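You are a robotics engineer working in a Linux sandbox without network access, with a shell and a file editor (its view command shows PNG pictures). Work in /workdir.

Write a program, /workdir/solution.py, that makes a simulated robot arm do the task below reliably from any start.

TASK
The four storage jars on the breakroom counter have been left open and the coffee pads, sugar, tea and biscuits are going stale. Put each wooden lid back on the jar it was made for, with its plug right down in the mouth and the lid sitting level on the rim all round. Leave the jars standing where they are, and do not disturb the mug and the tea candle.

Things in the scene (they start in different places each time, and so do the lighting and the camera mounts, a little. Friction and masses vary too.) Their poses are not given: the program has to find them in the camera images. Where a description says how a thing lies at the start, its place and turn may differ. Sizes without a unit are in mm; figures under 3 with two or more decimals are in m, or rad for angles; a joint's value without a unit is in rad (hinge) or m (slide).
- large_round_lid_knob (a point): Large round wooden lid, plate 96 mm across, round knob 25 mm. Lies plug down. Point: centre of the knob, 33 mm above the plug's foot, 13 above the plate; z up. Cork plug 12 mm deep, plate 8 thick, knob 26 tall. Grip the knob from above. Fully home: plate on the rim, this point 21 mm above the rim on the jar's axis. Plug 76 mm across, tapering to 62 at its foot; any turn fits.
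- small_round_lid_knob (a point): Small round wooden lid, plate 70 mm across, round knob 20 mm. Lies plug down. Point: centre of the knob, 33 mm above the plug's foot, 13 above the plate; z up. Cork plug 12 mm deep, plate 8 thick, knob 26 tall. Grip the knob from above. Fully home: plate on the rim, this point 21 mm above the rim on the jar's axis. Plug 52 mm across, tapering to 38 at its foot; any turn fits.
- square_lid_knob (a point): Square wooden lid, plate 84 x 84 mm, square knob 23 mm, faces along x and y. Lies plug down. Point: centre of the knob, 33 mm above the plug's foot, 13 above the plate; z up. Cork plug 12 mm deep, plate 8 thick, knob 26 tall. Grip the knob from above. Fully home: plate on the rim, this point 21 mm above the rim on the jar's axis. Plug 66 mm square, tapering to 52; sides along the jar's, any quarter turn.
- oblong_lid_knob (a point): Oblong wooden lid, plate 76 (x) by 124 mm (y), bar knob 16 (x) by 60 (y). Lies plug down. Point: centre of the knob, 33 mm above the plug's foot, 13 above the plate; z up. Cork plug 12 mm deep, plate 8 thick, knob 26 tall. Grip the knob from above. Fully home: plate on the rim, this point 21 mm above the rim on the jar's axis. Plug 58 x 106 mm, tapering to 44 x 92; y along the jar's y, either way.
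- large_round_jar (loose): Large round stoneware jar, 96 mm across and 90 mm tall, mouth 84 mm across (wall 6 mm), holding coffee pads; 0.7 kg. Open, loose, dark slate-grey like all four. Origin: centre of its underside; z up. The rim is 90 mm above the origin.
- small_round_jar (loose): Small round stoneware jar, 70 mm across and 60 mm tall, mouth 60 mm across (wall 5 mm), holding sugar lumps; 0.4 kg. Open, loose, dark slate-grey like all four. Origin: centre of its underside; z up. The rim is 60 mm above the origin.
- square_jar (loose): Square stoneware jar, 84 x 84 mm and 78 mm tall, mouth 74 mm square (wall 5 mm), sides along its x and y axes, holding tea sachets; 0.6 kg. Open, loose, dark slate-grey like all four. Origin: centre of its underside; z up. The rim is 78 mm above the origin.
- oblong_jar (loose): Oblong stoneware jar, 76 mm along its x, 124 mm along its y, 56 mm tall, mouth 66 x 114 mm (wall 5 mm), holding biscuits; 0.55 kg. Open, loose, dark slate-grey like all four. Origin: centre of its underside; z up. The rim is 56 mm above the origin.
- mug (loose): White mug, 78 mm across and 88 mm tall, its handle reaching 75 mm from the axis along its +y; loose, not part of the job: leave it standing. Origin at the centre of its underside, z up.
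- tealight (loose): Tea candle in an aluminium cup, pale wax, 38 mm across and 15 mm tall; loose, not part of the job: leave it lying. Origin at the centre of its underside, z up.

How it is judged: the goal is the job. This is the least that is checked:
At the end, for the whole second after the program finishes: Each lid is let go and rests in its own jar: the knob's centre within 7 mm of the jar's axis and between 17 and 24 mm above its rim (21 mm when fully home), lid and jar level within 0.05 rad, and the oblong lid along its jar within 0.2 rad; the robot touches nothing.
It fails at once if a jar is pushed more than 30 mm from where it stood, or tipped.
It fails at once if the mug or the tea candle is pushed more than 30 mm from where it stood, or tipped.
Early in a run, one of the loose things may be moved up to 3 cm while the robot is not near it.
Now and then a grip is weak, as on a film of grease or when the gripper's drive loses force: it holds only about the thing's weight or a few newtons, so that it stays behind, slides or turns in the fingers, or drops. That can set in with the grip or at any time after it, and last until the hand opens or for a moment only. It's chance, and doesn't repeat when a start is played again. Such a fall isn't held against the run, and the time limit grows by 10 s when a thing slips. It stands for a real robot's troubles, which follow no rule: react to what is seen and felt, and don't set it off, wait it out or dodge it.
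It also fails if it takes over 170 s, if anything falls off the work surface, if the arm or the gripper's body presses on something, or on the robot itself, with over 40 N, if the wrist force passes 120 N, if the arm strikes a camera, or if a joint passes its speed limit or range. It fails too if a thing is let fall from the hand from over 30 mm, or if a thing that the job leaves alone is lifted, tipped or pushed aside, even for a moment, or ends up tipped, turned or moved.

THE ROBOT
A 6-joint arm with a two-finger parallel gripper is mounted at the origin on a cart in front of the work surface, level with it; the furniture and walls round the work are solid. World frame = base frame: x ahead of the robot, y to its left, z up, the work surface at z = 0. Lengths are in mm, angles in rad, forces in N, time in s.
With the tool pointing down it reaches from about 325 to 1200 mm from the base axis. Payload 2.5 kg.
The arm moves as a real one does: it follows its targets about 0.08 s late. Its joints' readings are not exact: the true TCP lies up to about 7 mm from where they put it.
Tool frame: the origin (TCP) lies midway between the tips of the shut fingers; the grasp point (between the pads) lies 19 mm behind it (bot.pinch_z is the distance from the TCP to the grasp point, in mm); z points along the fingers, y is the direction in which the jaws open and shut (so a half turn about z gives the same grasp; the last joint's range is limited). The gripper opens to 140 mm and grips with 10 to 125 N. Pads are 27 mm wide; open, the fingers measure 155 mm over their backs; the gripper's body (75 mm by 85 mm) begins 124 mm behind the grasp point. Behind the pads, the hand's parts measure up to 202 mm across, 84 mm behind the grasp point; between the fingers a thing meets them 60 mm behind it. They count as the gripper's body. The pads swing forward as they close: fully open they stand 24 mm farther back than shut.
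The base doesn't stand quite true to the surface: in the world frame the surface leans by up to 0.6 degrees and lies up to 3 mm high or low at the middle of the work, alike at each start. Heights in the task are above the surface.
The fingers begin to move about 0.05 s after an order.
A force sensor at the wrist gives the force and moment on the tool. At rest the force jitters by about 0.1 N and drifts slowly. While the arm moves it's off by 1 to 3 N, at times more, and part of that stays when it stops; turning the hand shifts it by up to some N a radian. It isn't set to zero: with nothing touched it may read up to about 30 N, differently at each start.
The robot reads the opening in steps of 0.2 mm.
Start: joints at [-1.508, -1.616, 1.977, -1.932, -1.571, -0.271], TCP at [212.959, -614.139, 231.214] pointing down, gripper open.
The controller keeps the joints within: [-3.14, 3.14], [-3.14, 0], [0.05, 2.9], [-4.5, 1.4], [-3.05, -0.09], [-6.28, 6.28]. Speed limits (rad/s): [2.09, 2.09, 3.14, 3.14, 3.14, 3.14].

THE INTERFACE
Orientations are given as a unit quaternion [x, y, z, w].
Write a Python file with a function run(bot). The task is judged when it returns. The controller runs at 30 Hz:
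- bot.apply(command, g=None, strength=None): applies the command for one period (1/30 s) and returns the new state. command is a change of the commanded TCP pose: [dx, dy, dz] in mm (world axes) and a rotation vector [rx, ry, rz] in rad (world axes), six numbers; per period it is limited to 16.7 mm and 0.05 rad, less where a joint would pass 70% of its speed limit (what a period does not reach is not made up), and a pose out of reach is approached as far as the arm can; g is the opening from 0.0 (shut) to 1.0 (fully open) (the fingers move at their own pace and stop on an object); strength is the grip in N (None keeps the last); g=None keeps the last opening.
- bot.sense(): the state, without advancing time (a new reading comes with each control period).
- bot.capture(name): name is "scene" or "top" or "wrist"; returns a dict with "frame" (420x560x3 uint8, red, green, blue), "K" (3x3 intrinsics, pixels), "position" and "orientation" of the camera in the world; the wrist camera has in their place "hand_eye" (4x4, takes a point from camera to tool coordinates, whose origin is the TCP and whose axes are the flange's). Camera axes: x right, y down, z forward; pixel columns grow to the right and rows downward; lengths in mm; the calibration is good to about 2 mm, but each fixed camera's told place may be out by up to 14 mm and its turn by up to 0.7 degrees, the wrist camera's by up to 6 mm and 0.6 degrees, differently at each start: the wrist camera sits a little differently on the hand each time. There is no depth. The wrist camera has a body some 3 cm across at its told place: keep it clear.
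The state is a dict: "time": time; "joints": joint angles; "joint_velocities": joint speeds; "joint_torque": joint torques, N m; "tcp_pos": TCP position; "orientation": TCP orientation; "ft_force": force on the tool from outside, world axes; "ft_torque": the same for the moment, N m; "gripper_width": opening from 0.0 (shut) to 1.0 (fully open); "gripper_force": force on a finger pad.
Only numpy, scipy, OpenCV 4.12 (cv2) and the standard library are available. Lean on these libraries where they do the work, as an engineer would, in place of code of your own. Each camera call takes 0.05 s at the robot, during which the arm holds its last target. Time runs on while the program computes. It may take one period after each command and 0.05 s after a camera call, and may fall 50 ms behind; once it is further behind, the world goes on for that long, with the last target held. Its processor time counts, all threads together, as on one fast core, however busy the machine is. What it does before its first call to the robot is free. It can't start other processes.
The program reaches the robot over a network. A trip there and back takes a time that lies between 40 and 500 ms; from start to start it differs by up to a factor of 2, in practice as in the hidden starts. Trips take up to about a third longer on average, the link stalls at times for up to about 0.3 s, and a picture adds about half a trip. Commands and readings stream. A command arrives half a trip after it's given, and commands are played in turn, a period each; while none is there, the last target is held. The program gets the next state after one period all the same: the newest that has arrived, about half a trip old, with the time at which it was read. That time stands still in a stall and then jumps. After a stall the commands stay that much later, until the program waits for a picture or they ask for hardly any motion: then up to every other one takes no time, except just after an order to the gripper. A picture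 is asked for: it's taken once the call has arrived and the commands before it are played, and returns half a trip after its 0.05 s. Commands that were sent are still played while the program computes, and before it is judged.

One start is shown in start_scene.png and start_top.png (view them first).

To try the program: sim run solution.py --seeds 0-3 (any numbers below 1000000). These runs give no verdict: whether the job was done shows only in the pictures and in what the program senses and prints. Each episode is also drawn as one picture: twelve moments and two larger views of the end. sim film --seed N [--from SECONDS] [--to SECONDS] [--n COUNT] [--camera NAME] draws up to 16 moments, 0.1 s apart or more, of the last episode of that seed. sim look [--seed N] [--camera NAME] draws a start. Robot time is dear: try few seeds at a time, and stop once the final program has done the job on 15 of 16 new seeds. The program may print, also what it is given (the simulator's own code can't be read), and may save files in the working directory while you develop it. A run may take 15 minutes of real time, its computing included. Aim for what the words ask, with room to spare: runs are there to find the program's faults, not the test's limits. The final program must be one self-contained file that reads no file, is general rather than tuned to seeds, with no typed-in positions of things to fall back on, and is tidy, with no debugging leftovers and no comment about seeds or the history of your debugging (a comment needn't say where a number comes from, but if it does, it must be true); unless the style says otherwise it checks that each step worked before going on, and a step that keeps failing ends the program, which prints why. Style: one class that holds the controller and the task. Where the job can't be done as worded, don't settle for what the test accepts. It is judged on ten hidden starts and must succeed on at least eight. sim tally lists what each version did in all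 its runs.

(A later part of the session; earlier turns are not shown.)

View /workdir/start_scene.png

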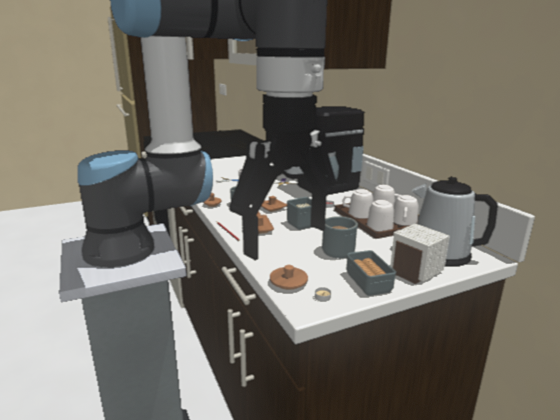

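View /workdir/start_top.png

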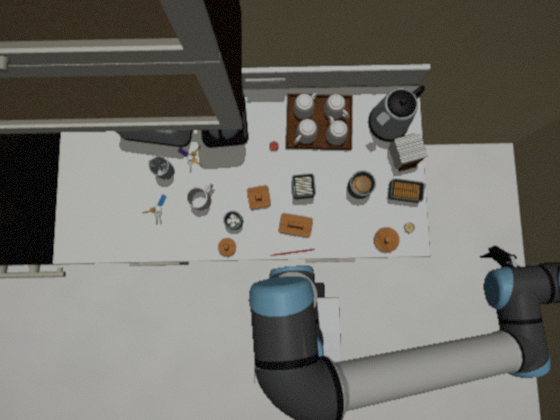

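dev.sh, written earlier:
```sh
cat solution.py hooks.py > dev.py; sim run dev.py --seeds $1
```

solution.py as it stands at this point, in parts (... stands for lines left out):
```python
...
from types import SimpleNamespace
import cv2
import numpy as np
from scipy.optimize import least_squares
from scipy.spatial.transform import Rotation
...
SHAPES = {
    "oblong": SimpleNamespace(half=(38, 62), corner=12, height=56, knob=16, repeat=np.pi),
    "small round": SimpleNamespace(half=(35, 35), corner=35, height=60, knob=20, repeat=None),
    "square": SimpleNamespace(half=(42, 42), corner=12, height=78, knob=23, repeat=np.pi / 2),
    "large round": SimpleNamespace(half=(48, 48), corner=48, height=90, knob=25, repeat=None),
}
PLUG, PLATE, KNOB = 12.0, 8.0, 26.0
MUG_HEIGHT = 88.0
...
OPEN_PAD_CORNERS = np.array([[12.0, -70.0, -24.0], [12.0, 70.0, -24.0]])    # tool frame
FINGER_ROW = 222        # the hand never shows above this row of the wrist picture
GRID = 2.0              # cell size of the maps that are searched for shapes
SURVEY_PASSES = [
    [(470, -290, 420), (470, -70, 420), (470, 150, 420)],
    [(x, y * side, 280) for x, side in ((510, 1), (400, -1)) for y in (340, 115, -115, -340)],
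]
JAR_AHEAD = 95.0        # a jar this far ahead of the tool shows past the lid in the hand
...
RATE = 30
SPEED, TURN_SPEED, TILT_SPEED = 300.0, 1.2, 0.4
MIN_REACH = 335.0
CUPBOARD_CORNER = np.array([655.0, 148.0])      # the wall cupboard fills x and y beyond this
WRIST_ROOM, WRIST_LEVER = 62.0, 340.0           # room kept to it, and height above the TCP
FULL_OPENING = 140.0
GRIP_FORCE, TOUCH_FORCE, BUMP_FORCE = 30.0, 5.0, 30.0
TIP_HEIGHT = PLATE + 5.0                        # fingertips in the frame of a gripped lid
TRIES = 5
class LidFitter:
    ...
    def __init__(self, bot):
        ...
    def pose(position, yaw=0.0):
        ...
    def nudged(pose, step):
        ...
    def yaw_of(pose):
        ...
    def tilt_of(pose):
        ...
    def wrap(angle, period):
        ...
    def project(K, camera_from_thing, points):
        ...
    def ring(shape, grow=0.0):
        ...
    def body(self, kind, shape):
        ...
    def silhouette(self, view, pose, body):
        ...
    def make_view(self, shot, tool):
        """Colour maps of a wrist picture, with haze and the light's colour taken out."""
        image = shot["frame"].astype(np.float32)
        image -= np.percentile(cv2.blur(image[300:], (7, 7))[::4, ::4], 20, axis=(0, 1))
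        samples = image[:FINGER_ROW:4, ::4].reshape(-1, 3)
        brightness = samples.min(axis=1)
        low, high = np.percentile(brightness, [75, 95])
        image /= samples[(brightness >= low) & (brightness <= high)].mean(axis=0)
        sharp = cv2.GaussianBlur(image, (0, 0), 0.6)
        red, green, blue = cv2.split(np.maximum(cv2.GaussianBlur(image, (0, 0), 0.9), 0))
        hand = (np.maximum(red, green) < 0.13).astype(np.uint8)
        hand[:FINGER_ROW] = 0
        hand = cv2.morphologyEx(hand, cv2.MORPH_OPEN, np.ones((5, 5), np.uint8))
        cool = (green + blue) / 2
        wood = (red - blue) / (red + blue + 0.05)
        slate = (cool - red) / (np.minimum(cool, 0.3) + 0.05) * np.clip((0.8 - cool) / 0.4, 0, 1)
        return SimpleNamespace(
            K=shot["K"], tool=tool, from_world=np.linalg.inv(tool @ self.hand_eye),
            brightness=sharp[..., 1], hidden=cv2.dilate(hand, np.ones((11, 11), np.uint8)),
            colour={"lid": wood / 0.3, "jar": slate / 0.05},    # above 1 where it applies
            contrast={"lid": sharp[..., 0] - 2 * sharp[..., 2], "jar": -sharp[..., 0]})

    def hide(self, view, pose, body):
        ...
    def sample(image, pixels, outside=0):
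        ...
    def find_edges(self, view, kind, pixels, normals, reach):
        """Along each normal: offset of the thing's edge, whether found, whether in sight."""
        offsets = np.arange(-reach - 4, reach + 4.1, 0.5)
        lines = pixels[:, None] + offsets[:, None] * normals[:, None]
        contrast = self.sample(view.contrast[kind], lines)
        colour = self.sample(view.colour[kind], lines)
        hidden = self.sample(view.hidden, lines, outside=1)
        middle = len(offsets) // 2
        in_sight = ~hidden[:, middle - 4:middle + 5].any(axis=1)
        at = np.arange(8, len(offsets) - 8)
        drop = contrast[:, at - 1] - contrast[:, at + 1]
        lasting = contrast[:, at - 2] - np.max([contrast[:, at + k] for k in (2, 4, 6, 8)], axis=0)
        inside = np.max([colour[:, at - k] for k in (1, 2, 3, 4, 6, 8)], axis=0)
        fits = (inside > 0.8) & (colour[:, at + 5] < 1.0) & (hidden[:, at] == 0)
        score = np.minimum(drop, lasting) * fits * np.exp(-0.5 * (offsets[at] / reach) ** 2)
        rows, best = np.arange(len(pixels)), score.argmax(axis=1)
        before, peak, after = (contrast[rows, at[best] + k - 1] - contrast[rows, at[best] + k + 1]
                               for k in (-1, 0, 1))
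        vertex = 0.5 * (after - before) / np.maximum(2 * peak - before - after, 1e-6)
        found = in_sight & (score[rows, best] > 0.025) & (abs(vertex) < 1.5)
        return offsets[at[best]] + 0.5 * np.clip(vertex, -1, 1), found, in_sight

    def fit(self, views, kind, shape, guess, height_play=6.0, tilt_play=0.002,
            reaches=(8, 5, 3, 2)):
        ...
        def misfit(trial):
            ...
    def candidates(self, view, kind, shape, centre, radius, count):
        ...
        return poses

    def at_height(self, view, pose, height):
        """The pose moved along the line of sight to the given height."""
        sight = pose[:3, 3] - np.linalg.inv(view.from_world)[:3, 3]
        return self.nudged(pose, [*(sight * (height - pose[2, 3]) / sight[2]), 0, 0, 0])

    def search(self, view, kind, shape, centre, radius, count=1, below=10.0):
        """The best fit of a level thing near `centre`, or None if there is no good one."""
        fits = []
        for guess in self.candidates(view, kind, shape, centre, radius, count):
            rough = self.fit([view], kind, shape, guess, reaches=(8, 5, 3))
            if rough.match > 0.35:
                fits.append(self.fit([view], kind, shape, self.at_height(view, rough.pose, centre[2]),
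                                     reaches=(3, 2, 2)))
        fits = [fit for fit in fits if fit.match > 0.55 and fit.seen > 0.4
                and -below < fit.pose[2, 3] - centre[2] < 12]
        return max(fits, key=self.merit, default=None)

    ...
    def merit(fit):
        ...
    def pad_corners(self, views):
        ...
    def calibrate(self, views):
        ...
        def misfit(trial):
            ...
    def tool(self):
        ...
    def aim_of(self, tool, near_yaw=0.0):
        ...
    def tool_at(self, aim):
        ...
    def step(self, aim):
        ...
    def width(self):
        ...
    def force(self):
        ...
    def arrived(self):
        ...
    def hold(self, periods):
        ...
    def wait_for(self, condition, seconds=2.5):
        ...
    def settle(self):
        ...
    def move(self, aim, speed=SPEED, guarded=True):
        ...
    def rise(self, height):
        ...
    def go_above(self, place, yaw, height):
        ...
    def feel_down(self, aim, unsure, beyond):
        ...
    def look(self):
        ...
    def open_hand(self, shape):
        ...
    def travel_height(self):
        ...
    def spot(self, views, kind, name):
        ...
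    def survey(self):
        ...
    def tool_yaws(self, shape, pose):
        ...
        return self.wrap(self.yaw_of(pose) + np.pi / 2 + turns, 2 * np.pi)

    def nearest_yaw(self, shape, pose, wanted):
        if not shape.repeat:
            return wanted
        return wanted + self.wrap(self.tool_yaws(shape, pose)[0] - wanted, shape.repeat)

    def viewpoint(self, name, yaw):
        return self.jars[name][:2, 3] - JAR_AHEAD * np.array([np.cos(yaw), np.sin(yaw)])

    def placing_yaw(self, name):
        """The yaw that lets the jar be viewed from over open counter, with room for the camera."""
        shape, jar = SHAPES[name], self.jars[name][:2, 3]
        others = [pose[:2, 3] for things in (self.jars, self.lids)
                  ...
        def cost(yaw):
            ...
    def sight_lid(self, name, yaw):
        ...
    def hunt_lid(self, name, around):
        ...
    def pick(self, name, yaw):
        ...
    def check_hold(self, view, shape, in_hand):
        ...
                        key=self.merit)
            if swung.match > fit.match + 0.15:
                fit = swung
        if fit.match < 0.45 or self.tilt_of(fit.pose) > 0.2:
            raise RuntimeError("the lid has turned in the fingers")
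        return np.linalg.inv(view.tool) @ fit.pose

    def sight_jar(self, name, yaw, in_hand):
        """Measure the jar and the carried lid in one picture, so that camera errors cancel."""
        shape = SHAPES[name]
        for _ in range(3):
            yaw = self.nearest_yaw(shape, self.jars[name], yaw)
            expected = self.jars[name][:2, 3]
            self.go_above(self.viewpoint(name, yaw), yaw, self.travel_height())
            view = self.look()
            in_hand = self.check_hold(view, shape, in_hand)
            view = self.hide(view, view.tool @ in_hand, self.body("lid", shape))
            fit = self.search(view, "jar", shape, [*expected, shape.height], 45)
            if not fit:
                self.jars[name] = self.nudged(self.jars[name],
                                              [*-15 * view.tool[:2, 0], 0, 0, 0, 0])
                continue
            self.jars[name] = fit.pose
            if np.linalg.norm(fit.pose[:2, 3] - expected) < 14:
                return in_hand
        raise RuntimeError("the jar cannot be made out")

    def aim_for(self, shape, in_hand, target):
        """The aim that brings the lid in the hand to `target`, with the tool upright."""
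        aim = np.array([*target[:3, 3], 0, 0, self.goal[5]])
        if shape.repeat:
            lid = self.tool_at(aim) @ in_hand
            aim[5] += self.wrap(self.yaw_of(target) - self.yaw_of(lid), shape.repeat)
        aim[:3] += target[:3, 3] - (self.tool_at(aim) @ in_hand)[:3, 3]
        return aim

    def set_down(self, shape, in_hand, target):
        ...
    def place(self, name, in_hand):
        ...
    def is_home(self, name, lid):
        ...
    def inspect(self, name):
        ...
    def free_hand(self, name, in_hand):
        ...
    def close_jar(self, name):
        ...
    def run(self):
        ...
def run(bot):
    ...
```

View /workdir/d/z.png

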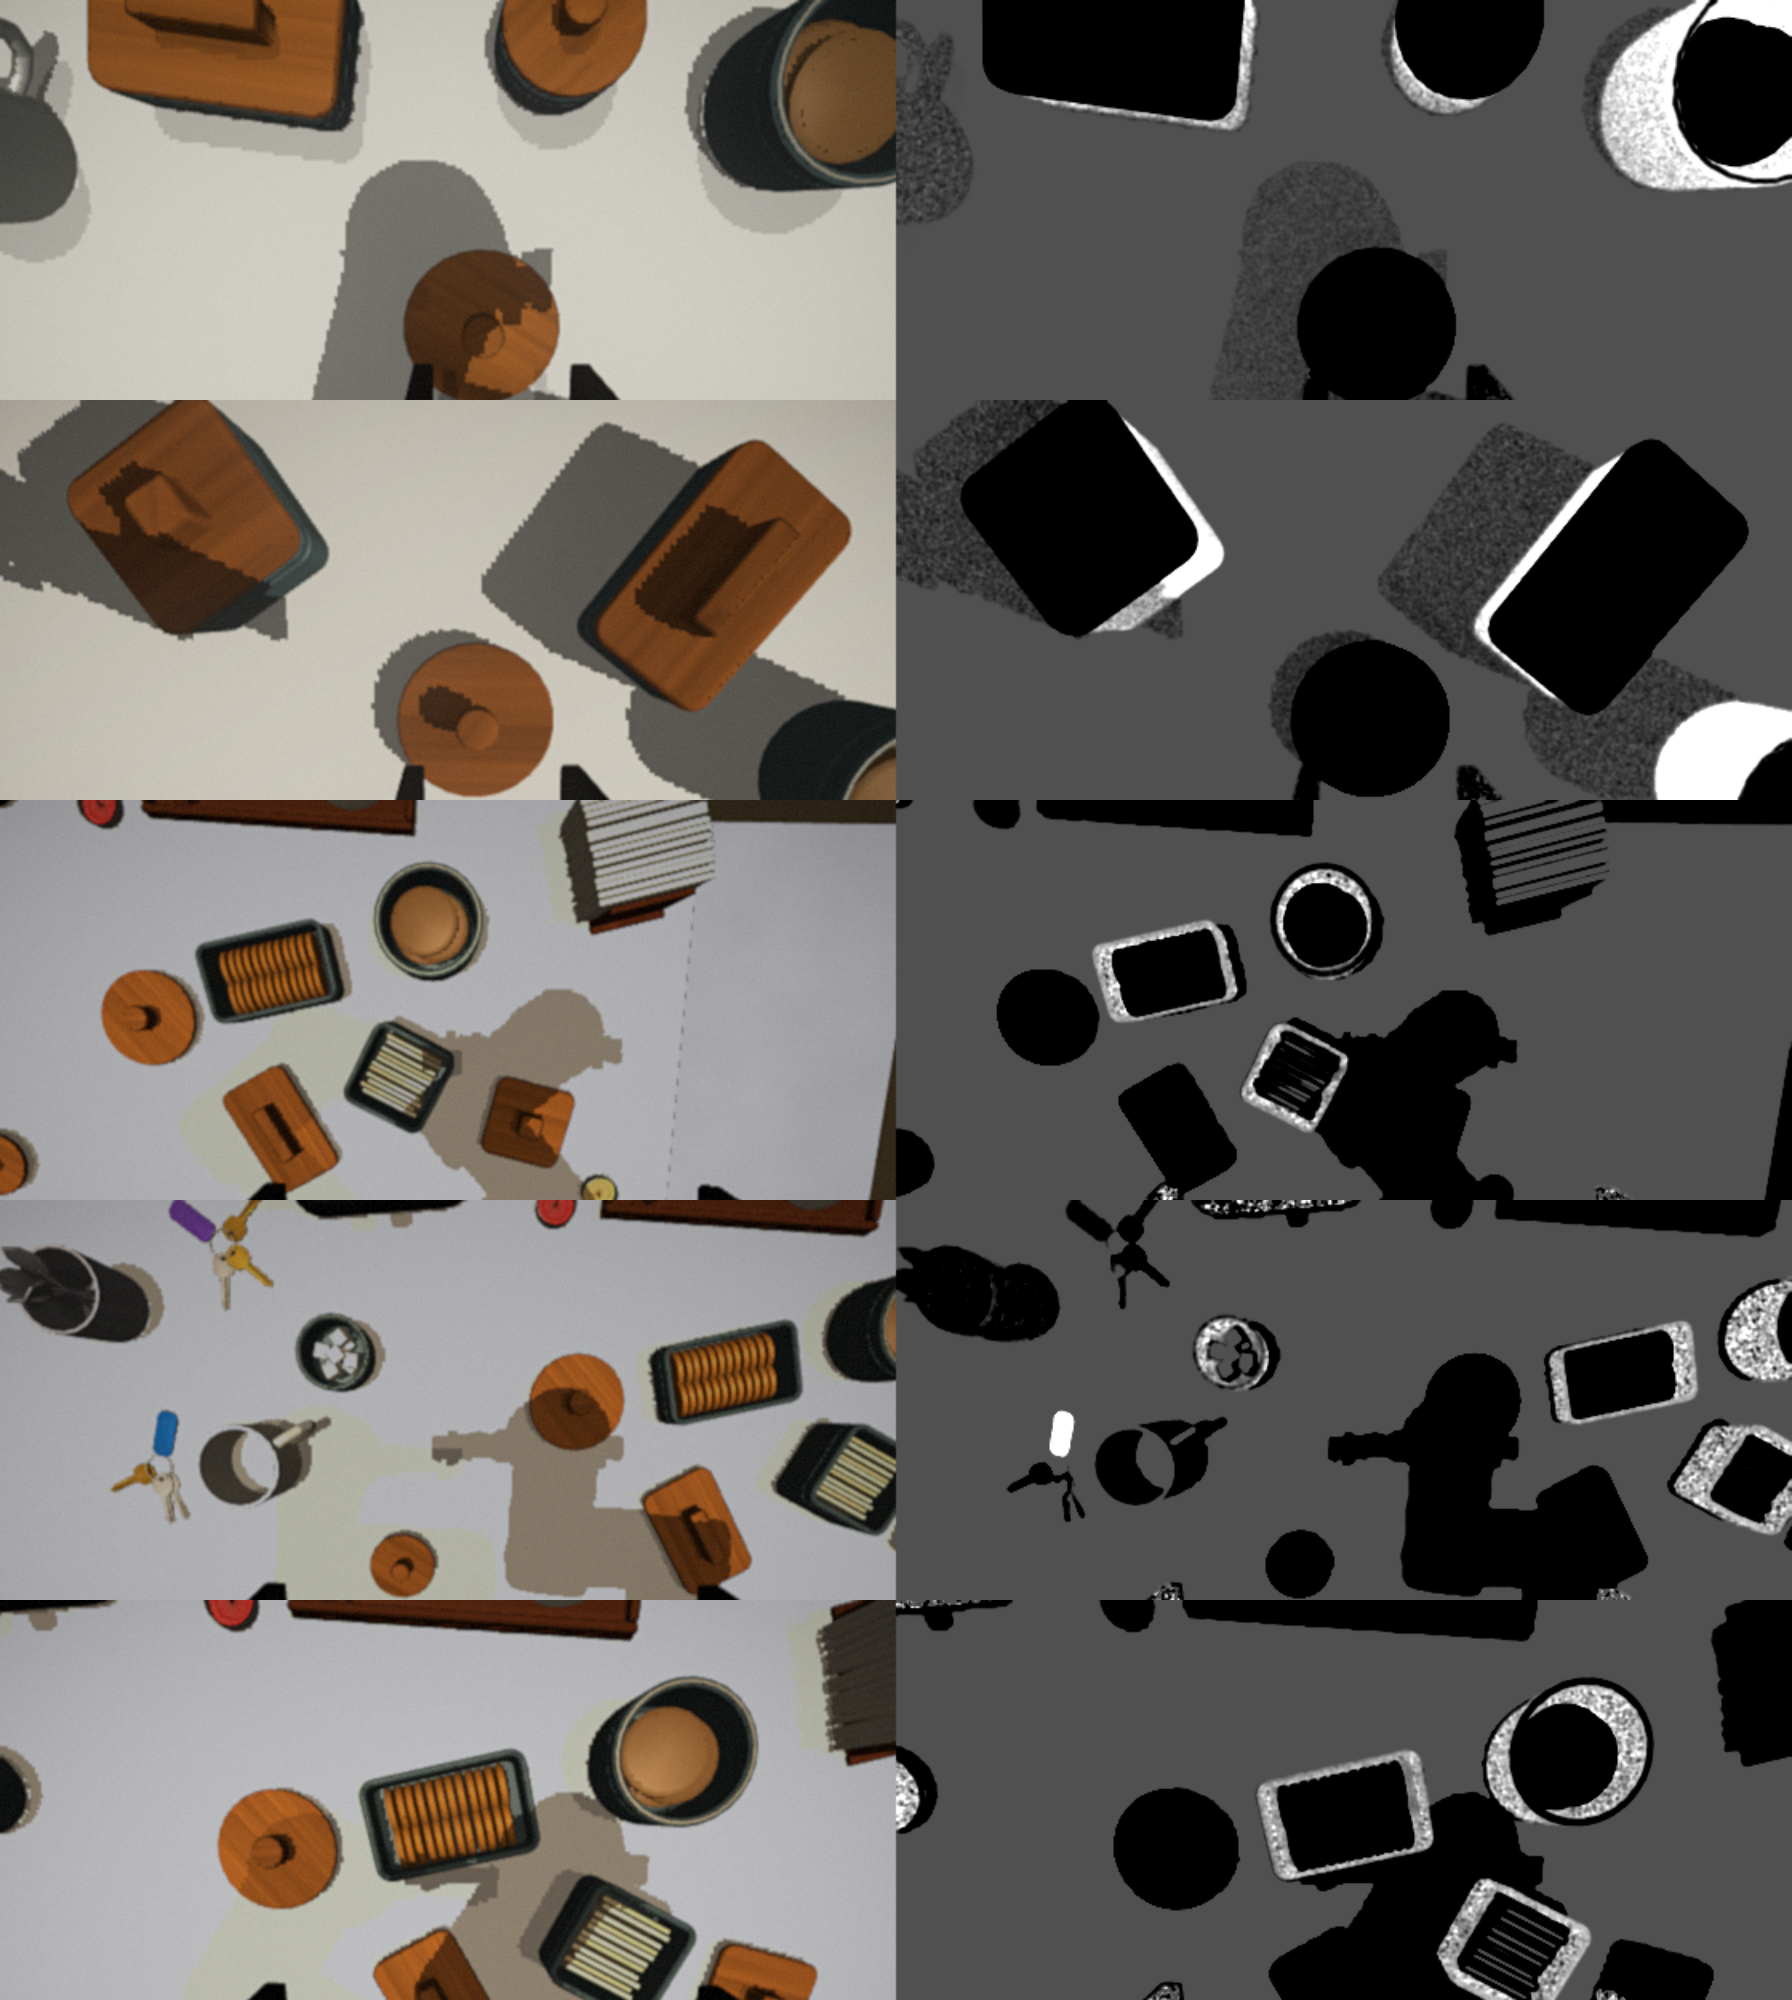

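```bash
cd /workdir; python3 - <<'E'
s=open('solution.py').read()
s=s.replace('''        cool = (green + blue) / 2
''','').replace('''        slate = (cool - red) / (np.minimum(cool, 0.3) + 0.05) * np.clip((0.8 - cool) / 0.4, 0, 1)
''','''        tint = (green - 0.75 * red - 0.25 * blue) / (np.minimum(green, 0.3) + 0.05)
        slate = (tint + 0.4 * np.maximum(0.3 - red, 0)) * np.clip((0.8 - green) / 0.4, 0, 1)
        slate[wood > 0.25] = 0
''').replace("slate / 0.05","slate / 0.06")
s=s.replace('''        fits = (inside > 0.8) & (colour[:, at + 5] < 1.0) & (hidden[:, at] == 0)
        score = np.minimum(drop, lasting) * fits * np.exp(-0.5 * (offsets[at] / reach) ** 2)
''','''        # A jar's thin outer wall often shows no colour of its own, but only as a dark line.
        trust = np.where(inside > 0.8, 1.0, 0.3 if kind == "jar" else 0.0)
        trust *= (colour[:, at + 5] < 1.0) & (hidden[:, at] == 0)
        score = np.minimum(drop, lasting) * trust * np.exp(-0.5 * (offsets[at] / reach) ** 2)
''').replace("score[rows, best] > 0.025","score[rows, best] > 0.015")
open('solution.py','w').write(s)
E
cat > replay.py <<'E'
import pickle,sys,glob,time
from solution import *
np.set_printoptions(linewidth=200,precision=1,suppress=True)
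for f in (sys.argv[1:] or sorted(glob.glob('d/r*.pkl'))):
    sh=pickle.load(open(f,'rb'))[0]
    L=LidFitter.__new__(LidFitter); L.hand_eye=sh[0][0]['hand_eye']
    V=[L.make_view(s[0],s[1]) for s in sh[:3]]; L.calibrate(V); J={}; print(f)
    for kind in ('jar','lid'):
      for n,shape in SHAPES.items():
        h=shape.height if kind=='jar' else 12
        out=[]
        for v in V:
            r=L.search(v,kind,shape,[*v.tool[:2,3],h],220,count=3,below=70 if kind=='jar' else 25)
            if r: out.append('%s %.2f/%.2f'%(L.at_height(v,r.pose,h)[:2,3].round(),r.match,r.seen)+' dz%.0f'%(r.pose[2,3]-h))
        P=L.spot(V,kind,n)
        if kind=='jar' or P is None or len(sys.argv)>1: print('  ',kind,n,None if P is None else P[:2,3].round(),out)
        if P is not None:
            V=[L.hide(v,P,L.body(kind,shape)) for v in V]
            if kind=='jar': J[n]=P
    for i,s in enumerate(sh[3:30],3):
        T=s[1]
        for n,P in J.items():
            if T[2,3]<170 and np.linalg.norm(T[:2,3]+95*T[:2,0]-P[:2,3])<25:
                v=L.make_view(s[0],T); shape=SHAPES[n]
                if v.colour['lid'][205,290:335].mean()<1: continue
                v=L.hide(v,T@L.pose([0,0,13],np.pi/2)@np.diag([1.,-1,-1,1]),L.body('lid',shape))
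                r=L.search(v,'jar',shape,[*P[:2,3],shape.height],45)
                print('      close',i,n,r and (r.pose[:3,3],round(float(r.match),2),round(float(r.seen),2)))
E
python3 replay.py
```

```text
d/r222600.pkl
   jar oblong [ 416. -388.] ['[ 416. -388.] 0.97/0.91 dz-4']
   jar small round [ 517. -294.] ['[ 517. -294.] 0.96/1.00 dz-3', '[ 517. -295.] 0.90/1.00 dz2']
   jar square [ 615. -153.] ['[ 615. -153.] 0.98/1.00 dz-4', '[ 615. -153.] 0.95/1.00 dz-2']
   jar large round [450. 112.] ['[450. 112.] 0.98/1.00 dz-3', '[447. 116.] 0.77/1.00 dz-35']
      close 4 oblong (array([ 419.9, -392.6,   54. ]), 0.76, 0.73)
      close 12 oblong (array([ 419.6, -392.4,   54. ]), 0.79, 0.74)
      close 20 oblong (array([ 419.6, -392.3,   54.1]), 0.77, 0.74)
      close 28 oblong (array([ 419.7, -392.4,   53.9]), 0.79, 0.74)
d/r222734.pkl
   jar oblong [448. 266.] ['[448. 266.] 0.99/1.00 dz-5']
   jar small round [ 406. -304.] ['[ 406. -304.] 0.97/1.00 dz-6']
   jar square [ 623. -262.] ['[ 622. -263.] 0.98/1.00 dz-3', '[ 623. -262.] 0.99/1.00 dz-2']
   jar large round [532. -23.] ['[531. -25.] 0.99/1.00 dz3', '[532. -23.] 1.00/1.00 dz4']
      close 4 oblong (array([448.5, 268.5,  51.6]), 1.0, 0.72)
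      close 9 small round (array([ 406.2, -299.9,   56.1]), 0.99, 1.0)
      close 14 square (array([ 624.1, -260.5,   75. ]), 0.98, 1.0)
      close 19 large round (array([531.7, -22.3,  86.5]), 0.87, 0.93)
d/r222747.pkl
   jar oblong [588. 197.] ['[588. 197.] 0.98/1.00 dz-3']
   jar small round [586.  23.] ['[586.  23.] 0.99/1.00 dz-4', '[587.  24.] 0.93/1.00 dz-5']
   jar square [ 546. -418.] ['[ 546. -418.] 0.85/1.00 dz-2']
   jar large round [ 556. -111.] ['[ 556. -111.] 0.96/1.00 dz-1', '[ 557. -110.] 0.92/1.00 dz2']
d/r222989.pkl
   jar oblong [588. 197.] ['[588. 197.] 0.98/1.00 dz-3']
   jar small round [586.  23.] ['[586.  23.] 0.99/1.00 dz-4', '[587.  24.] 0.93/1.00 dz-5']
   jar square [ 546. -418.] ['[ 546. -418.] 0.85/1.00 dz-2']
   jar large round [ 556. -111.] ['[ 556. -111.] 0.96/1.00 dz-1', '[ 557. -110.] 0.92/1.00 dz2']
      close 5 oblong (array([586.7, 198.7,  52. ]), 0.99, 0.7)
      close 10 small round (array([585.8,  24.7,  54.9]), 1.0, 1.0)
      close 15 square (array([ 545.6, -416.5,   76.9]), 0.86, 1.0)
      close 20 large round (array([ 555.6, -109. ,   86.6]), 0.99, 0.97)
      close 21 large round (array([ 555.6, -109. ,   86.6]), 0.94, 1.0)
      close 24 large round (array([ 555.7, -109. ,   86.5]), 0.98, 1.0)
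      close 25 large round (array([ 555.7, -109.1,   86.5]), 0.91, 1.0)
      close 28 large round (array([ 555.7, -109. ,   86.5]), 0.98, 1.0)
      close 29 large round (array([ 555.6, -109.1,   86.6]), 0.94, 1.0)
d/r223090.pkl
   jar oblong [ 594. -168.] ['[ 594. -169.] 0.92/1.00 dz1', '[ 594. -168.] 0.96/1.00 dz-3']
   jar small round [ 531. -420.] ['[ 531. -420.] 0.97/1.00 dz-9']
   jar square [622.  95.] ['[622.  94.] 0.98/1.00 dz-1', '[622.  95.] 0.99/1.00 dz-4']
   jar large round [ 479. -271.] ['[ 479. -271.] 0.97/1.00 dz1', '[ 478. -271.] 0.95/1.00 dz-5']
      close 4 oblong (array([ 597.1, -167.6,   52.7]), 0.93, 0.71)
      close 10 small round (array([ 534.1, -420.6,   55.9]), 0.99, 1.0)
      close 15 square (array([624.8,  96.5,  74.1]), 0.96, 1.0)
      close 20 large round (array([ 480.2, -271.9,   86.1]), 0.94, 1.0)
d/r223122.pkl
   jar oblong [ 575. -103.] ['[ 575. -103.] 1.00/1.00 dz-6', '[ 575. -101.] 0.99/1.00 dz-4']
   jar small round [592. 274.] ['[592. 274.] 1.00/1.00 dz-6']
   jar square [ 477. -227.] ['[ 477. -227.] 1.00/1.00 dz-4', '[ 477. -227.] 0.99/1.00 dz-3']
   jar large round [ 616. -256.] ['[ 616. -256.] 0.94/1.00 dz3', '[ 614. -251.] 0.76/1.00 dz-6']
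```

```bash
cd /workdir; python3 - <<'E'
s=open('solution.py').read()
s=s.replace('''        # A jar's thin outer wall often shows no colour of its own, but only as a dark line.
        trust = np.where(inside > 0.8, 1.0, 0.3 if kind == "jar" else 0.0)
''','''        # Outside its pale rim a jar may show only as a dark line; a shadow is even inside.
        dark_line = contrast[:, at - 2] - np.min([contrast[:, at - k] for k in (4, 6, 8)], axis=0)
        trust = np.where(inside > 0.8, 1.0, 0.4 * (dark_line > 0.03) * (kind == "jar"))
''')
s=s.replace('''            if rough.match > 0.35:
                fits.append(self.fit([view], kind, shape, self.at_height(view, rough.pose, centre[2]),
                                     reaches=(3, 2, 2)))
''','''            if rough.match > 0.35:
                for start in (guess, self.at_height(view, rough.pose, centre[2])):
                    fits.append(self.fit([view], kind, shape, start, reaches=(3, 2, 2)))
''')
open('solution.py','w').write(s)
E
python3 replay.py
```

```text
d/r222600.pkl
   jar oblong [ 416. -388.] ['[ 416. -388.] 0.97/0.91 dz-4']
   jar small round [ 517. -294.] ['[ 517. -294.] 0.96/1.00 dz-3', '[ 517. -295.] 0.91/1.00 dz3']
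   jar square [ 615. -153.] ['[ 615. -153.] 0.99/1.00 dz-4', '[ 615. -153.] 0.96/1.00 dz-2']
   jar large round [450. 113.] ['[450. 113.] 0.99/1.00 dz-4', '[451. 114.] 0.96/1.00 dz2']
      close 4 oblong (array([ 415.9, -386.2,   54. ]), 1.0, 0.69)
      close 12 oblong (array([ 415.7, -386.1,   54.1]), 0.99, 0.7)
      close 20 oblong (array([ 415.9, -386.2,   54. ]), 0.99, 0.7)
      close 28 oblong (array([ 415.9, -386.2,   53.9]), 0.97, 0.7)
d/r222734.pkl
   jar oblong [448. 266.] ['[448. 266.] 1.00/1.00 dz-5']
   jar small round [ 406. -304.] ['[ 406. -304.] 0.98/1.00 dz-6']
   jar square [ 622. -263.] ['[ 622. -263.] 1.00/1.00 dz-3', '[ 624. -263.] 0.98/1.00 dz-5']
   jar large round [532. -23.] ['[531. -25.] 0.99/1.00 dz3', '[532. -23.] 1.00/1.00 dz5']
      close 4 oblong (array([448.5, 268.5,  51.6]), 1.0, 0.72)
      close 9 small round (array([ 406.2, -299.9,   56. ]), 0.99, 1.0)
      close 14 square (array([ 624.1, -260.5,   75. ]), 0.99, 1.0)
      close 19 large round (array([531.7, -22.3,  86.5]), 0.94, 0.93)
d/r222747.pkl
   jar oblong [588. 197.] ['[588. 197.] 1.00/1.00 dz-3']
   jar small round [586.  23.] ['[586.  23.] 0.99/1.00 dz-4', '[587.  24.] 0.93/1.00 dz-6']
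   jar square [ 546. -418.] ['[ 546. -418.] 0.86/1.00 dz-2']
   jar large round [ 556. -111.] ['[ 556. -111.] 0.97/1.00 dz-1', '[ 557. -110.] 0.92/1.00 dz2']
d/r222989.pkl
   jar oblong [588. 197.] ['[588. 197.] 1.00/1.00 dz-3']
   jar small round [586.  23.] ['[586.  23.] 0.99/1.00 dz-4', '[587.  24.] 0.93/1.00 dz-6']
   jar square [ 546. -418.] ['[ 546. -418.] 0.86/1.00 dz-2']
   jar large round [ 556. -111.] ['[ 556. -111.] 0.97/1.00 dz-1', '[ 557. -110.] 0.92/1.00 dz2']
      close 5 oblong (array([586.7, 198.7,  52. ]), 0.99, 0.7)
      close 10 small round (array([585.8,  24.7,  54.9]), 1.0, 1.0)
      close 15 square (array([ 545.6, -416.5,   76.9]), 0.86, 1.0)
      close 20 large round (array([ 555.6, -109. ,   86.6]), 0.98, 0.97)
      close 21 large round (array([ 555.6, -109. ,   86.5]), 0.95, 1.0)
      close 24 large round (array([ 555.7, -109. ,   86.5]), 0.98, 1.0)
      close 25 large round (array([ 555.7, -109.1,   86.5]), 0.93, 1.0)
      close 28 large round (array([ 555.7, -109. ,   86.6]), 0.99, 1.0)
      close 29 large round (array([ 555.6, -109.1,   86.6]), 0.93, 1.0)
d/r223090.pkl
   jar oblong [ 594. -168.] ['[ 594. -169.] 0.92/1.00 dz1', '[ 594. -168.] 0.96/1.00 dz-3']
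   jar small round [ 531. -420.] ['[ 531. -420.] 0.98/1.00 dz-9']
   jar square [622.  94.] ['[622.  94.] 0.99/1.00 dz-1', '[622.  95.] 0.99/1.00 dz-4']
   jar large round [ 479. -271.] ['[ 479. -271.] 0.97/1.00 dz1', '[ 478. -271.] 0.97/1.00 dz-5']
      close 4 oblong (array([ 597.1, -167.6,   52.7]), 0.93, 0.71)
      close 10 small round (array([ 534.1, -420.6,   55.9]), 0.99, 1.0)
      close 15 square (array([624.8,  96.5,  74.1]), 0.98, 1.0)
      close 20 large round (array([ 480.2, -271.9,   86. ]), 0.96, 1.0)
d/r223122.pkl
   jar oblong [ 575. -103.] ['[ 575. -103.] 1.00/1.00 dz-6', '[ 575. -101.] 0.99/1.00 dz-4']
   jar small round [592. 274.] ['[592. 274.] 1.00/1.00 dz-6']
   jar square [ 477. -227.] ['[ 477. -227.] 1.00/1.00 dz-4', '[ 477. -227.] 0.99/1.00 dz-3']
   jar large round [ 616. -256.] ['[ 616. -256.] 0.95/1.00 dz3', '[ 615. -251.] 0.81/1.00 dz-8']
```

```bash
cd /workdir; python3 - <<'E'
s=open('solution.py').read()
a=s.index("    def sight_jar("); b=s.index("    def aim_for")
s=s[:a]+'''    def sight_jar(self, name, yaw, in_hand):
        """Measure the jar and the carried lid in one picture, so that camera errors cancel."""
        shape = SHAPES[name]
        misses = 0
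        for _ in range(4):
            yaw = self.nearest_yaw(shape, self.jars[name], yaw)
            expected = self.jars[name][:2, 3]
            self.go_above(self.viewpoint(name, yaw, JAR_AHEAD + 12 * misses), yaw,
                          self.travel_height() + 30 * misses)
            view = self.look()
            in_hand = self.check_hold(view, shape, in_hand)
            view = self.hide(view, view.tool @ in_hand, self.body("lid", shape))
            fit = self.search(view, "jar", shape, [*expected, shape.height], 45, below=15)
            if not fit:
                misses += 1
                continue
            self.jars[name] = fit.pose
            if fit.match < 0.8 - 0.05 * misses:
                misses += 1
            elif np.linalg.norm(fit.pose[:2, 3] - expected) < 14:
                return in_hand
        raise RuntimeError("the jar cannot be made out")

'''+s[b:]
s=s.replace('''    def viewpoint(self, name, yaw):
        return self.jars[name][:2, 3] - JAR_AHEAD *''','''    def viewpoint(self, name, yaw, back=JAR_AHEAD):
        return self.jars[name][:2, 3] - back *''')
s=s.replace("count=1, below=10.0","count=1, below=15.0").replace(", 45, below=15)",", 45)")
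open('solution.py','w').write(s)
E
sh dev.sh 8,30,31,32
```

```text
seed 8: ran (91.4 s, 1.28 s of it while the program computed)
  peaks (forces smoothed over 0.04 s; joint_speed as a share of its limit): {'wrist_N': 12.5, 'joint_speed': 0.33}
  printed:
    6.5 survey [-0.4  1.8  1.6] [[575.0, -103.0], [592.0, 274.0], [477.0, -227.0], [616.0, -256.0], [415.0, -97.0], [377.0, 215.0], [425.0, -357.0], [548.0, 36.0]]
    11.0  lid True [417.9 -93.8   7.8] y119.4 t0.1 m0.97 s0.73 yaw -151
    17.8  hold [ 0.1 -0.1 12.3] y90.1 t0.2 m0.68 s0.65 w14.6 f30.0
    17.8  jar [576.4 -97.6  53.1] y12.4 t0.0 m0.98 s0.67
    19.4  hold [ 0.   0.  12.3] y90.0 t0.2 m0.93 s0.64 w14.6 f30.0
    25.6  feel left -0.5 [-1.1  0.6 10.7]
    29.6  home True [-0.1 -0.4 -0.3] [576.3 -98.   52.1] y12.4 t0.8 m0.99 s0.85
    oblong lid: home at 30 s
    32.8  lid True [377.1 215.2   4.6] y0.0 t0.0 m1.00 s0.95 yaw 60
    38.9  hold [ 0.5  0.2 11.7] y60.0 t0.0 m0.98 s0.68 w18.1 f29.2
    38.9  jar [593.8 276.2  53.9] y-0.0 t0.0 m0.92 s1.00
    40.5  hold [ 0.5  0.1 11.6] y60.0 t0.1 m0.95 s0.68 w18.1 f29.2
    46.6  feel left -0.0 [-1.3  0.   7. ]
    50.6  home True [ 0.7 -0.2 -0.2] [594.5 276.   53.6] y-0.0 t0.9 m0.99 s0.92
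    small round lid: home at 51 s
    53.8  lid True [ 426.9 -356.5    8.8] y75.5 t0.0 m0.99 s0.83 yaw 75
    59.7  hold [ 0.9 -0.2 12.5] y0.1 t0.0 m1.00 s0.69 w21.7 f29.6
    59.7  jar [ 478.6 -226.6   75.2] y62.7 t0.0 m0.97 s1.00
    61.2  hold [ 1.1 -0.2 12.3] y0.2 t0.1 m1.00 s0.69 w21.7 f29.6
    65.9  feel left 0.1 [-0.8  1.1  6.3]
    69.7  home True [ 0.2 -0.9 -0.8] [ 478.9 -227.5   74.5] y62.6 t0.9 m0.98 s0.84
    square lid: home at 70 s
    72.4  lid True [549.   37.7   6.4] y-0.0 t0.0 m0.97 s0.94 yaw 45
    79.3  hold [ 0.7  0.1 12.2] y45.0 t0.0 m0.97 s0.70 w23.0 f29.2
    79.3  jar [ 618.7 -254.9   86.1] y0.0 t0.0 m1.00 s1.00
    80.9  hold [ 0.8  0.1 12.2] y45.0 t0.0 m0.99 s0.70 w23.0 f29.2
    85.9  feel left 0.3 [-0.7  0.7  6.6]
    89.8  home True [ 0.3 -0.6 -0.9] [ 618.9 -255.6   85.5] y-0.0 t1.0 m0.99 s0.88
    large round lid: home at 90 s
    d/r223342.pkl
seed 30: ran (81.59 s, 1.02 s of it while the program computed)
  peaks (forces smoothed over 0.04 s; joint_speed as a share of its limit): {'wrist_N': 15.45, 'joint_speed': 0.4}
  printed:
    6.0 survey [ 0.8  0.5 -2.7] [[519.0, 95.0], [605.0, -232.0], [450.0, -369.0], [604.0, -12.0], [532.0, -150.0], [336.0, -361.0], [395.0, 157.0], [400.0, 304.0]]
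    10.6  lid True [ 511.  -130.4    8.8] y110.0 t0.0 m0.97 s0.74 yaw 20
    16.0  hold [-0.6 -0.2 13.1] y-90.0 t0.4 m0.83 s0.66 w14.6 f29.7
    16.0  jar [515.8  93.   52.3] y157.7 t0.0 m0.97 s0.69
    17.3  hold [-0.6 -0.1 12.6] y-90.0 t0.5 m1.00 s0.66 w14.6 f29.7
    22.0  feel left 0.3 [-1.1  0.3  7.9]
    25.5  home True [0.2 0.1 0.1] [516.   93.1  52.1] y157.6 t0.3 m0.99 s0.84
    oblong lid: home at 25 s
    27.8  lid True [ 333.4 -362.4    6.5] y-0.0 t0.0 m0.99 s0.93 yaw 0
    33.4  hold [-0.4  0.1 11.7] y0.0 t0.3 m1.00 s0.69 w18.1 f29.2
    33.4  jar [ 603.7 -233.1   56.6] y-0.0 t0.0 m0.99 s1.00
    34.7  hold [-0.3  0.  11.5] y0.0 t0.4 m0.98 s0.69 w18.1 f29.2
    39.7  feel left -0.7 [-0.7  0.5  6. ]
    43.1  home True [ 0.9 -0.1  0.5] [ 604.6 -233.2   56.1] y-0.0 t2.5 m0.99 s0.92
    small round lid: home at 43 s
    45.7  lid True [392.3 155.4   7.6] y65.0 t0.0 m0.99 s0.82 yaw -25
    52.6  hold [-1.1 -0.1 12.7] y-90.0 t1.5 m0.98 s0.66 w21.7 f29.4
    52.6  jar [ 447.7 -371.5   75.8] y6.2 t0.0 m0.99 s1.00
    53.9  hold [-1.  -0.1 12.5] y-89.9 t1.4 m1.00 s0.66 w21.7 f29.4
    57.8  feel left 0.2 [-0.4  1.2  7.2]
    61.2  home True [ 0.1 -0.3  0.7] [ 447.8 -371.8   75.6] y6.3 t1.0 m0.97 s0.85
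    square lid: home at 61 s
    64.9  lid True [396.3 303.9   5.5] y-0.0 t0.0 m1.00 s0.92 yaw 0
    71.1  hold [-1.6 -0.  19.7] y0.0 t0.1 m0.76 s0.70 w22.5 f33.6
    71.1  jar [602.9 -12.5  86.7] y-0.0 t0.0 m0.97 s1.00
    72.5  hold [-1.3 -0.3 18.9] y0.0 t0.3 m1.00 s0.69 w22.5 f33.6
    76.7  feel left -1.1 [-0.5  0.9  6.3]
    80.1  home True [ 0.8 -0.3  0.3] [603.7 -12.8  85.6] y0.0 t2.1 m0.98 s0.88
    large round lid: home at 80 s
    d/r223336.pkl
seed 31: ran (77.73 s, 1.39 s of it while the program computed)
  peaks (forces smoothed over 0.04 s; joint_speed as a share of its limit): {'wrist_N': 11.63, 'joint_speed': 0.47}
  printed:
    6.0 survey [-4.4 -4.2  1. ] [[467.0, -321.0], [508.0, -152.0], [609.0, -282.0], [529.0, 285.0], [422.0, -46.0], [562.0, 141.0], [375.0, -214.0], [452.0, 120.0]]
    9.6  lid True [423.3 -42.4   8.7] y13.3 t0.0 m0.98 s0.84 yaw -77
    14.9  hold [-0.  -0.3 13.1] y-89.6 t0.4 m0.60 s0.57 w14.6 f29.5
    14.9  jar [ 469.1 -318.3   54.6] y10.3 t0.1 m0.98 s0.69
    16.3  hold [-0.  -0.2 12.9] y-89.8 t0.4 m0.95 s0.61 w14.6 f29.5
    21.0  feel left -0.8 [-0.6  1.   5.5]
    24.5  home True [-0.5 -0.4  0. ] [ 468.6 -318.7   53.4] y10.5 t1.7 m0.99 s0.77
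    oblong lid: home at 24 s
    26.7  lid True [563.2 144.5   5.4] y0.0 t0.0 m0.99 s0.90 yaw -30
    32.5  hold [-0.1  0.  11.8] y-30.0 t0.1 m0.89 s0.65 w18.0 f29.2
    32.5  jar [ 508.9 -150.1   56.3] y-0.0 t0.0 m0.99 s1.00
    33.8  hold [-0.   0.  11.5] y-30.0 t0.2 m0.97 s0.65 w18.0 f29.2
    38.5  feel left -0.4 [-0.8  0.6  7.2]
    42.0  home True [ 0.1 -0.9 -0.3] [ 509.  -151.    55.5] y0.0 t1.5 m0.98 s0.91
    small round lid: home at 42 s
    45.1  lid True [ 386.2 -197.7    8.9] y42.3 t0.0 m0.99 s0.88 yaw 42
    50.6  hold [ 1.  -0.2 12.7] y0.3 t0.1 m0.85 s0.65 w21.5 f30.0
    50.6  jar [ 612.3 -280.7   74.6] y51.8 t0.1 m0.99 s1.00
    52.0  hold [ 1.1 -0.3 12.7] y0.1 t0.0 m0.98 s0.65 w21.5 f30.0
    55.5  feel left 1.2 [-0.7  1.   6.6]
    58.7  home True [ 0.1 -0.9 -1. ] [ 612.4 -281.6   74.7] y51.8 t1.0 m0.94 s0.84
    square lid: home at 59 s
    61.8  lid True [452.3 122.4   7.1] y0.0 t0.0 m1.00 s0.90 yaw -0
    67.3  hold [ 0.2  0.1 12.7] y-0.0 t0.1 m1.00 s0.65 w23.0 f29.3
    67.3  jar [529.4 288.   85.5] y0.0 t0.0 m0.99 s0.99
    68.7  hold [ 0.3  0.1 12.6] y-0.0 t0.1 m0.98 s0.65 w23.0 f29.3
    72.8  feel left -0.4 [-1.  -0.2  9. ]
    76.2  home True [ 0.2 -0.6 -0.8] [529.6 287.4  84.2] y0.0 t2.0 m0.97 s0.89
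    large round lid: home at 76 s
    d/r223333.pkl
seed 32: ran (84.63 s, 0.8 s of it while the program computed)
  peaks (forces smoothed over 0.04 s; joint_speed as a share of its limit): {'wrist_N': 12.2, 'joint_speed': 0.41}
  printed:
    6.1 survey [-1.9  1.3  2.4] [[394.0, -436.0], [592.0, 59.0], [597.0, -304.0], [519.0, 223.0], [401.0, 232.0], [491.0, -230.0], [456.0, -5.0], [520.0, -115.0]]
    9.5  lid True [399.8 229.1   7.7] y10.7 t0.0 m0.97 s0.77 yaw 101
    16.7  hold [ 0.8 -0.3 13.1] y90.2 t0.1 m0.77 s0.64 w14.6 f30.0
    16.7  jar [ 396.6 -438.7   54.2] y83.1 t0.0 m1.00 s0.67
    18.1  hold [ 0.9 -0.3 13. ] y90.1 t0.3 m0.97 s0.64 w14.6 f30.0
    23.2  feel left 0.2 [0.1 0.8 5.7]
    26.9  home True [ 0.1 -0.8 -0.7] [ 396.6 -439.5   53.4] y83.3 t0.1 m0.92 s0.84
    oblong lid: home at 27 s
    30.9  lid True [ 491.3 -230.6    6.8] y-0.0 t0.0 m1.00 s0.94 yaw -15
    36.8  hold [ 0.2  0.1 12. ] y-15.0 t0.0 m0.83 s0.67 w18.0 f29.2
    36.8  jar [593.2  57.6  55.4] y0.0 t0.0 m0.99 s1.00
    38.2  hold [ 0.2  0.  11.9] y-15.0 t0.0 m0.98 s0.68 w18.0 f29.2
    43.5  feel left -0.2 [-1.2  0.6  9.7]
    47.1  home True [ 0.6 -0.2  0.1] [593.8  57.4  55.2] y0.0 t0.9 m0.97 s0.91
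    small round lid: home at 47 s
    49.1  lid True [457.8  -6.7   8.3] y30.6 t0.0 m0.99 s0.90 yaw -59
    54.8  hold [-0.2 -0.1 12.3] y-89.8 t0.0 m0.87 s0.66 w21.7 f29.4
    54.8  jar [ 599.8 -306.1   76.1] y29.4 t0.0 m0.98 s1.00
    56.2  hold [-0.1 -0.1 12.5] y-89.9 t0.0 m1.00 s0.66 w21.7 f29.4
    60.2  feel left -0.2 [-0.9  0.3  6.3]
    63.7  home True [-0.  -0.3 -0.5] [ 599.8 -306.4   75.4] y29.4 t0.3 m0.94 s0.85
    square lid: home at 64 s
    67.0  lid True [ 511.9 -143.6    7.3] y0.0 t0.0 m1.00 s0.93 yaw -0
    73.5  hold [ 0.3 -0.  12.2] y-0.0 t0.0 m1.00 s0.65 w23.0 f29.3
    73.5  jar [518.6 222.2  85.4] y-0.0 t0.0 m1.00 s0.96
    74.9  hold [ 0.4 -0.  12.2] y-0.0 t0.1 m0.98 s0.68 w23.0 f29.3
    79.5  feel left -0.4 [-1.3  0.1  8.4]
    83.1  home True [ 0.4 -0.1 -0.1] [519.  222.1  84.8] y0.0 t2.2 m0.98 s0.88
    large round lid: home at 83 s
    d/r223339.pkl
seed 8 drawn, picture: /workdir/pics/film_17_8.png
seed 30 drawn, picture: /workdir/pics/film_17_30.png
seed 31 drawn, picture: /workdir/pics/film_17_31.png
seed 32 drawn, picture: /workdir/pics/film_17_32.png
4 run
```

View /workdir/pics/film_17_30.png

```bash
cd /workdir; sim tally; python3 -c "
import pickle,numpy as np
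np.set_printoptions(linewidth=200,precision=2,suppress=True)
l=pickle.load(open('d/r223336.pkl','rb'))[1]
print(l[(l[:,0]>66.5)&(l[:,0]<71.5)][::3][:,[0,1,2,3,7,8,9,10,11]])"
```

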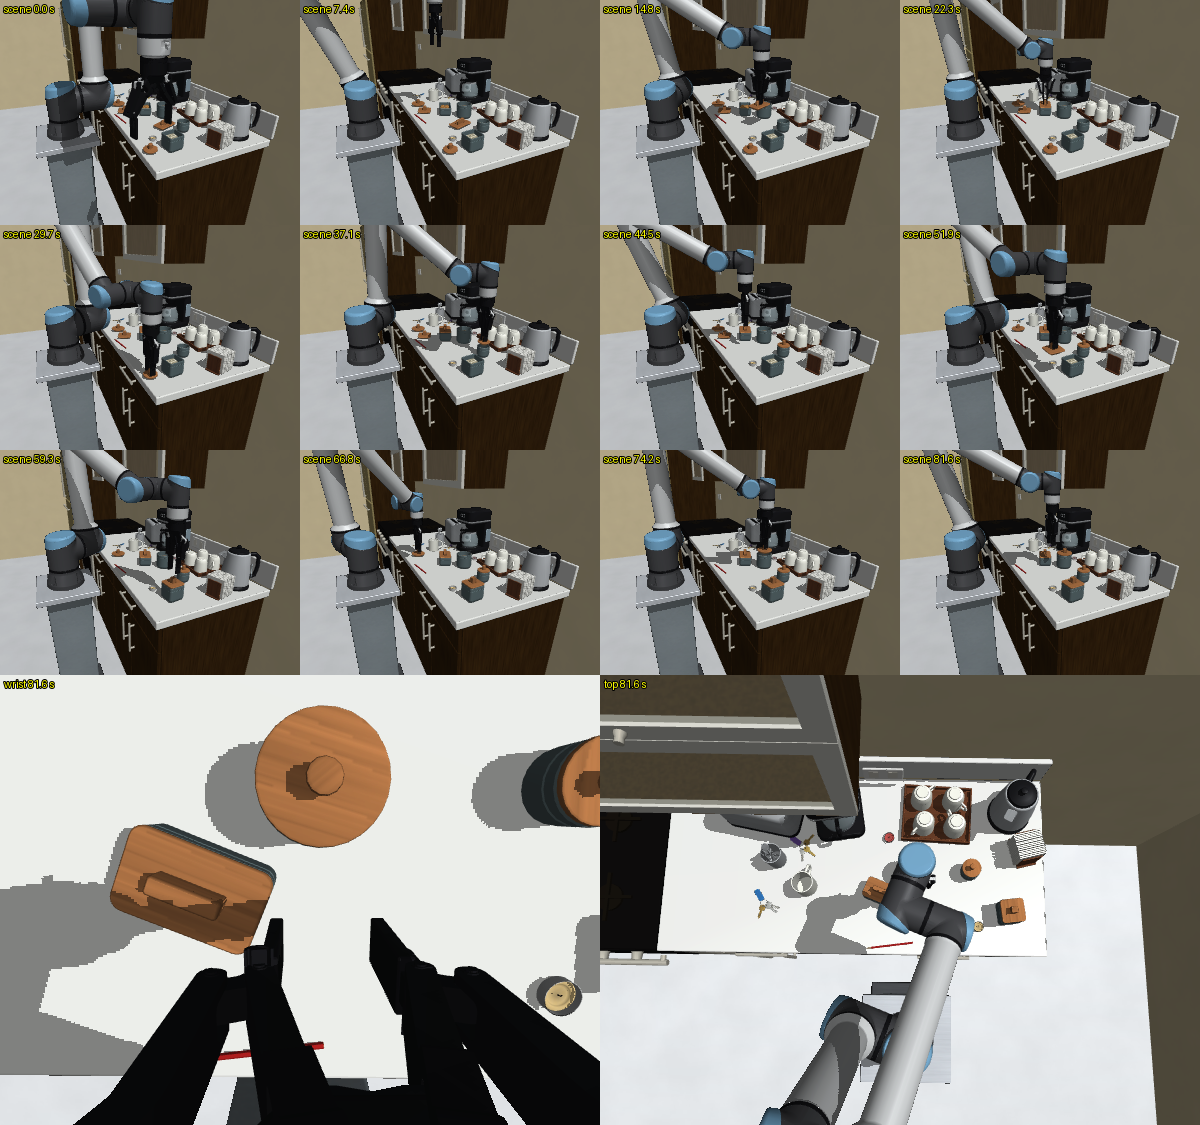

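```text
version 1, probe.py: 1 runs, on seeds 0; peak wrist force 0 N, highest fall 0 mm, largest shift of a thing to be left alone 0 mm
version 2, probe.py: 2 runs, on seeds 2,6; peak wrist force 4 N, highest fall 0 mm, largest shift of a thing to be left alone 0 mm
version 3, probe.py: 3 runs, on seeds 11,13,20; peak wrist force 1 N, highest fall 0 mm, largest shift of a thing to be left alone 0 mm
version 4, probe.py: 1 runs, on seeds 13; peak wrist force 2 N, highest fall 0 mm, largest shift of a thing to be left alone 0 mm
version 5, dev.py: 1 runs, on seeds 2; peak wrist force 13 N, highest fall 0 mm, largest shift of a thing to be left alone 0 mm
version 6, dev.py: 2 runs, on seeds 11,13; peak wrist force 14 N, highest fall 0 mm, largest shift of a thing to be left alone 0 mm
version 7, dev.py: 3 runs, on seeds 8,13,20; peak wrist force 19 N, highest fall 0 mm, largest shift of a thing to be left alone 0 mm
version 8, dev.py: 4 runs, on seeds 8,30-32; peak wrist force 15 N, highest fall 0 mm, largest shift of a thing to be left alone 0 mm
The program as it stands hasn't run.
[[ 66.53 396.5  303.96  46.41   0.32   0.16   0.46  51.07   0.  ]
 [ 66.62 396.33 303.89  37.39  -0.46  -0.     0.61  51.07   0.  ]
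 [ 66.72 395.99 303.76  30.26  -0.53   0.31  -0.51  51.07   0.  ]
 [ 66.82 396.35 303.9   25.9    0.18   0.75   0.49  51.07   0.  ]
 [ 66.92 396.13 303.8   19.79   0.15  -0.02  -1.02  51.07   0.  ]
 [ 67.03 396.09 303.79  18.42   0.07  -0.06  -0.32  51.07   0.  ]
 [ 67.12 396.22 303.85  18.46   0.15  -0.17  -0.    51.07   0.  ]
 [ 67.22 396.25 303.86  18.49   0.19  -0.11  -0.04  51.07   0.  ]
 [ 67.33 396.25 303.85  18.5    0.17  -0.04  -0.16  50.06   0.  ]
 [ 67.42 396.26 303.86  18.5    0.15  -0.17  -0.27  36.62   0.  ]
 [ 67.52 396.27 303.86  18.51  -1.53   0.42   6.5   24.19  11.2 ]
 [ 67.62 396.45 303.93  18.67  -0.88  -0.04   3.92  23.18  29.1 ]
 [ 67.72 396.45 303.93  18.68  -0.76  -0.03   3.97  23.18  29.1 ]
 [ 67.83 396.44 303.93  18.67  -0.74  -0.14   3.91  23.18  29.1 ]
 [ 67.92 396.44 303.94  18.68  -0.69   0.     3.59  23.18  29.09]
 [ 68.03 396.15 303.82  19.32   0.12   0.13  -2.05  23.02  29.23]
 [ 68.12 395.91 303.73  24.01  -0.07  -0.07  -2.53  23.02  29.23]
 [ 68.22 395.91 303.73  34.48   0.86  -0.02  -1.01  23.02  29.24]
 [ 68.32 396.08 303.79  46.35   0.15   0.29  -1.98  23.02  29.24]
 [ 68.42 396.18 303.84  60.76   0.2   -0.35  -1.92  23.02  29.24]
 [ 68.53 396.23 303.85  76.59  -0.04   0.59  -0.63  23.02  29.22]
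 [ 68.62 396.24 303.85  91.18   0.89   0.36  -0.28  24.36   8.29]
 [ 68.71 396.22 303.85 103.32   0.4    0.15  -1.09  22.51  33.54]
 [ 68.8  396.23 303.86 116.69   0.38   0.83  -1.76  22.51  33.55]
 [ 68.9  396.24 303.85 131.25   0.99   0.11  -0.84  22.51  33.55]
 [ 69.03 396.39 303.91 147.42   0.36   0.03  -0.77  22.51  33.55]
 [ 69.1  396.47 303.94 153.55   0.6    0.2   -0.31  22.51  33.55]
 [ 69.22 396.4  303.91 156.87   0.26   0.23  -0.75  22.51  33.55]
 [ 69.32 396.64 302.82 157.     0.11   1.19  -1.37  22.51  33.55]
 [ 69.42 399.23 295.27 156.93  -0.64   2.59  -1.25  22.51  33.55]
 [ 69.52 405.8  277.09 156.93  -0.48   2.5   -1.26  22.51  33.55]
 [ 69.62 415.04 251.48 156.93  -1.23   0.53  -1.97  22.51  33.55]
 [ 69.72 424.85 224.13 156.94   0.25  -1.    -1.58  22.51  33.55]
 [ 69.82 434.68 196.67 156.94   0.22  -1.8   -0.79  22.51  33.55]
 [ 69.92 445.34 166.95 156.96  -1.5    0.25  -1.38  22.51  33.55]
 [ 70.01 453.49 144.08 156.95   0.02   0.94  -1.    22.51  33.55]
 [ 70.12 464.93 112.08 156.92   0.08   0.29  -0.74  22.51  33.56]
 [ 70.22 474.74  84.64 156.94   0.44  -0.53  -0.58  22.51  33.56]
 [ 70.33 484.55  57.2  156.95   0.39  -0.49  -1.33  22.51  33.56]
 [ 70.42 493.49  32.19 156.96   0.96   0.04  -2.52  22.51  33.56]
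 [ 70.53 502.66   6.45 156.97   0.41  -0.5   -0.25  22.51  33.56]
 [ 70.62 507.27  -6.66 156.94   0.87  -1.97  -1.22  22.51  33.56]
 [ 71.14 509.   -11.72 156.91  -0.21   0.1    0.    22.51  33.56]
 [ 71.23 508.99 -11.72 156.91  -0.09   0.14  -0.    22.51  33.56]
 [ 71.34 508.99 -11.72 156.91  -0.09   0.1   -0.01  22.51  33.56]
 [ 71.44 509.28 -11.66 156.9   -0.6    0.38   0.    22.51  33.56]]
```

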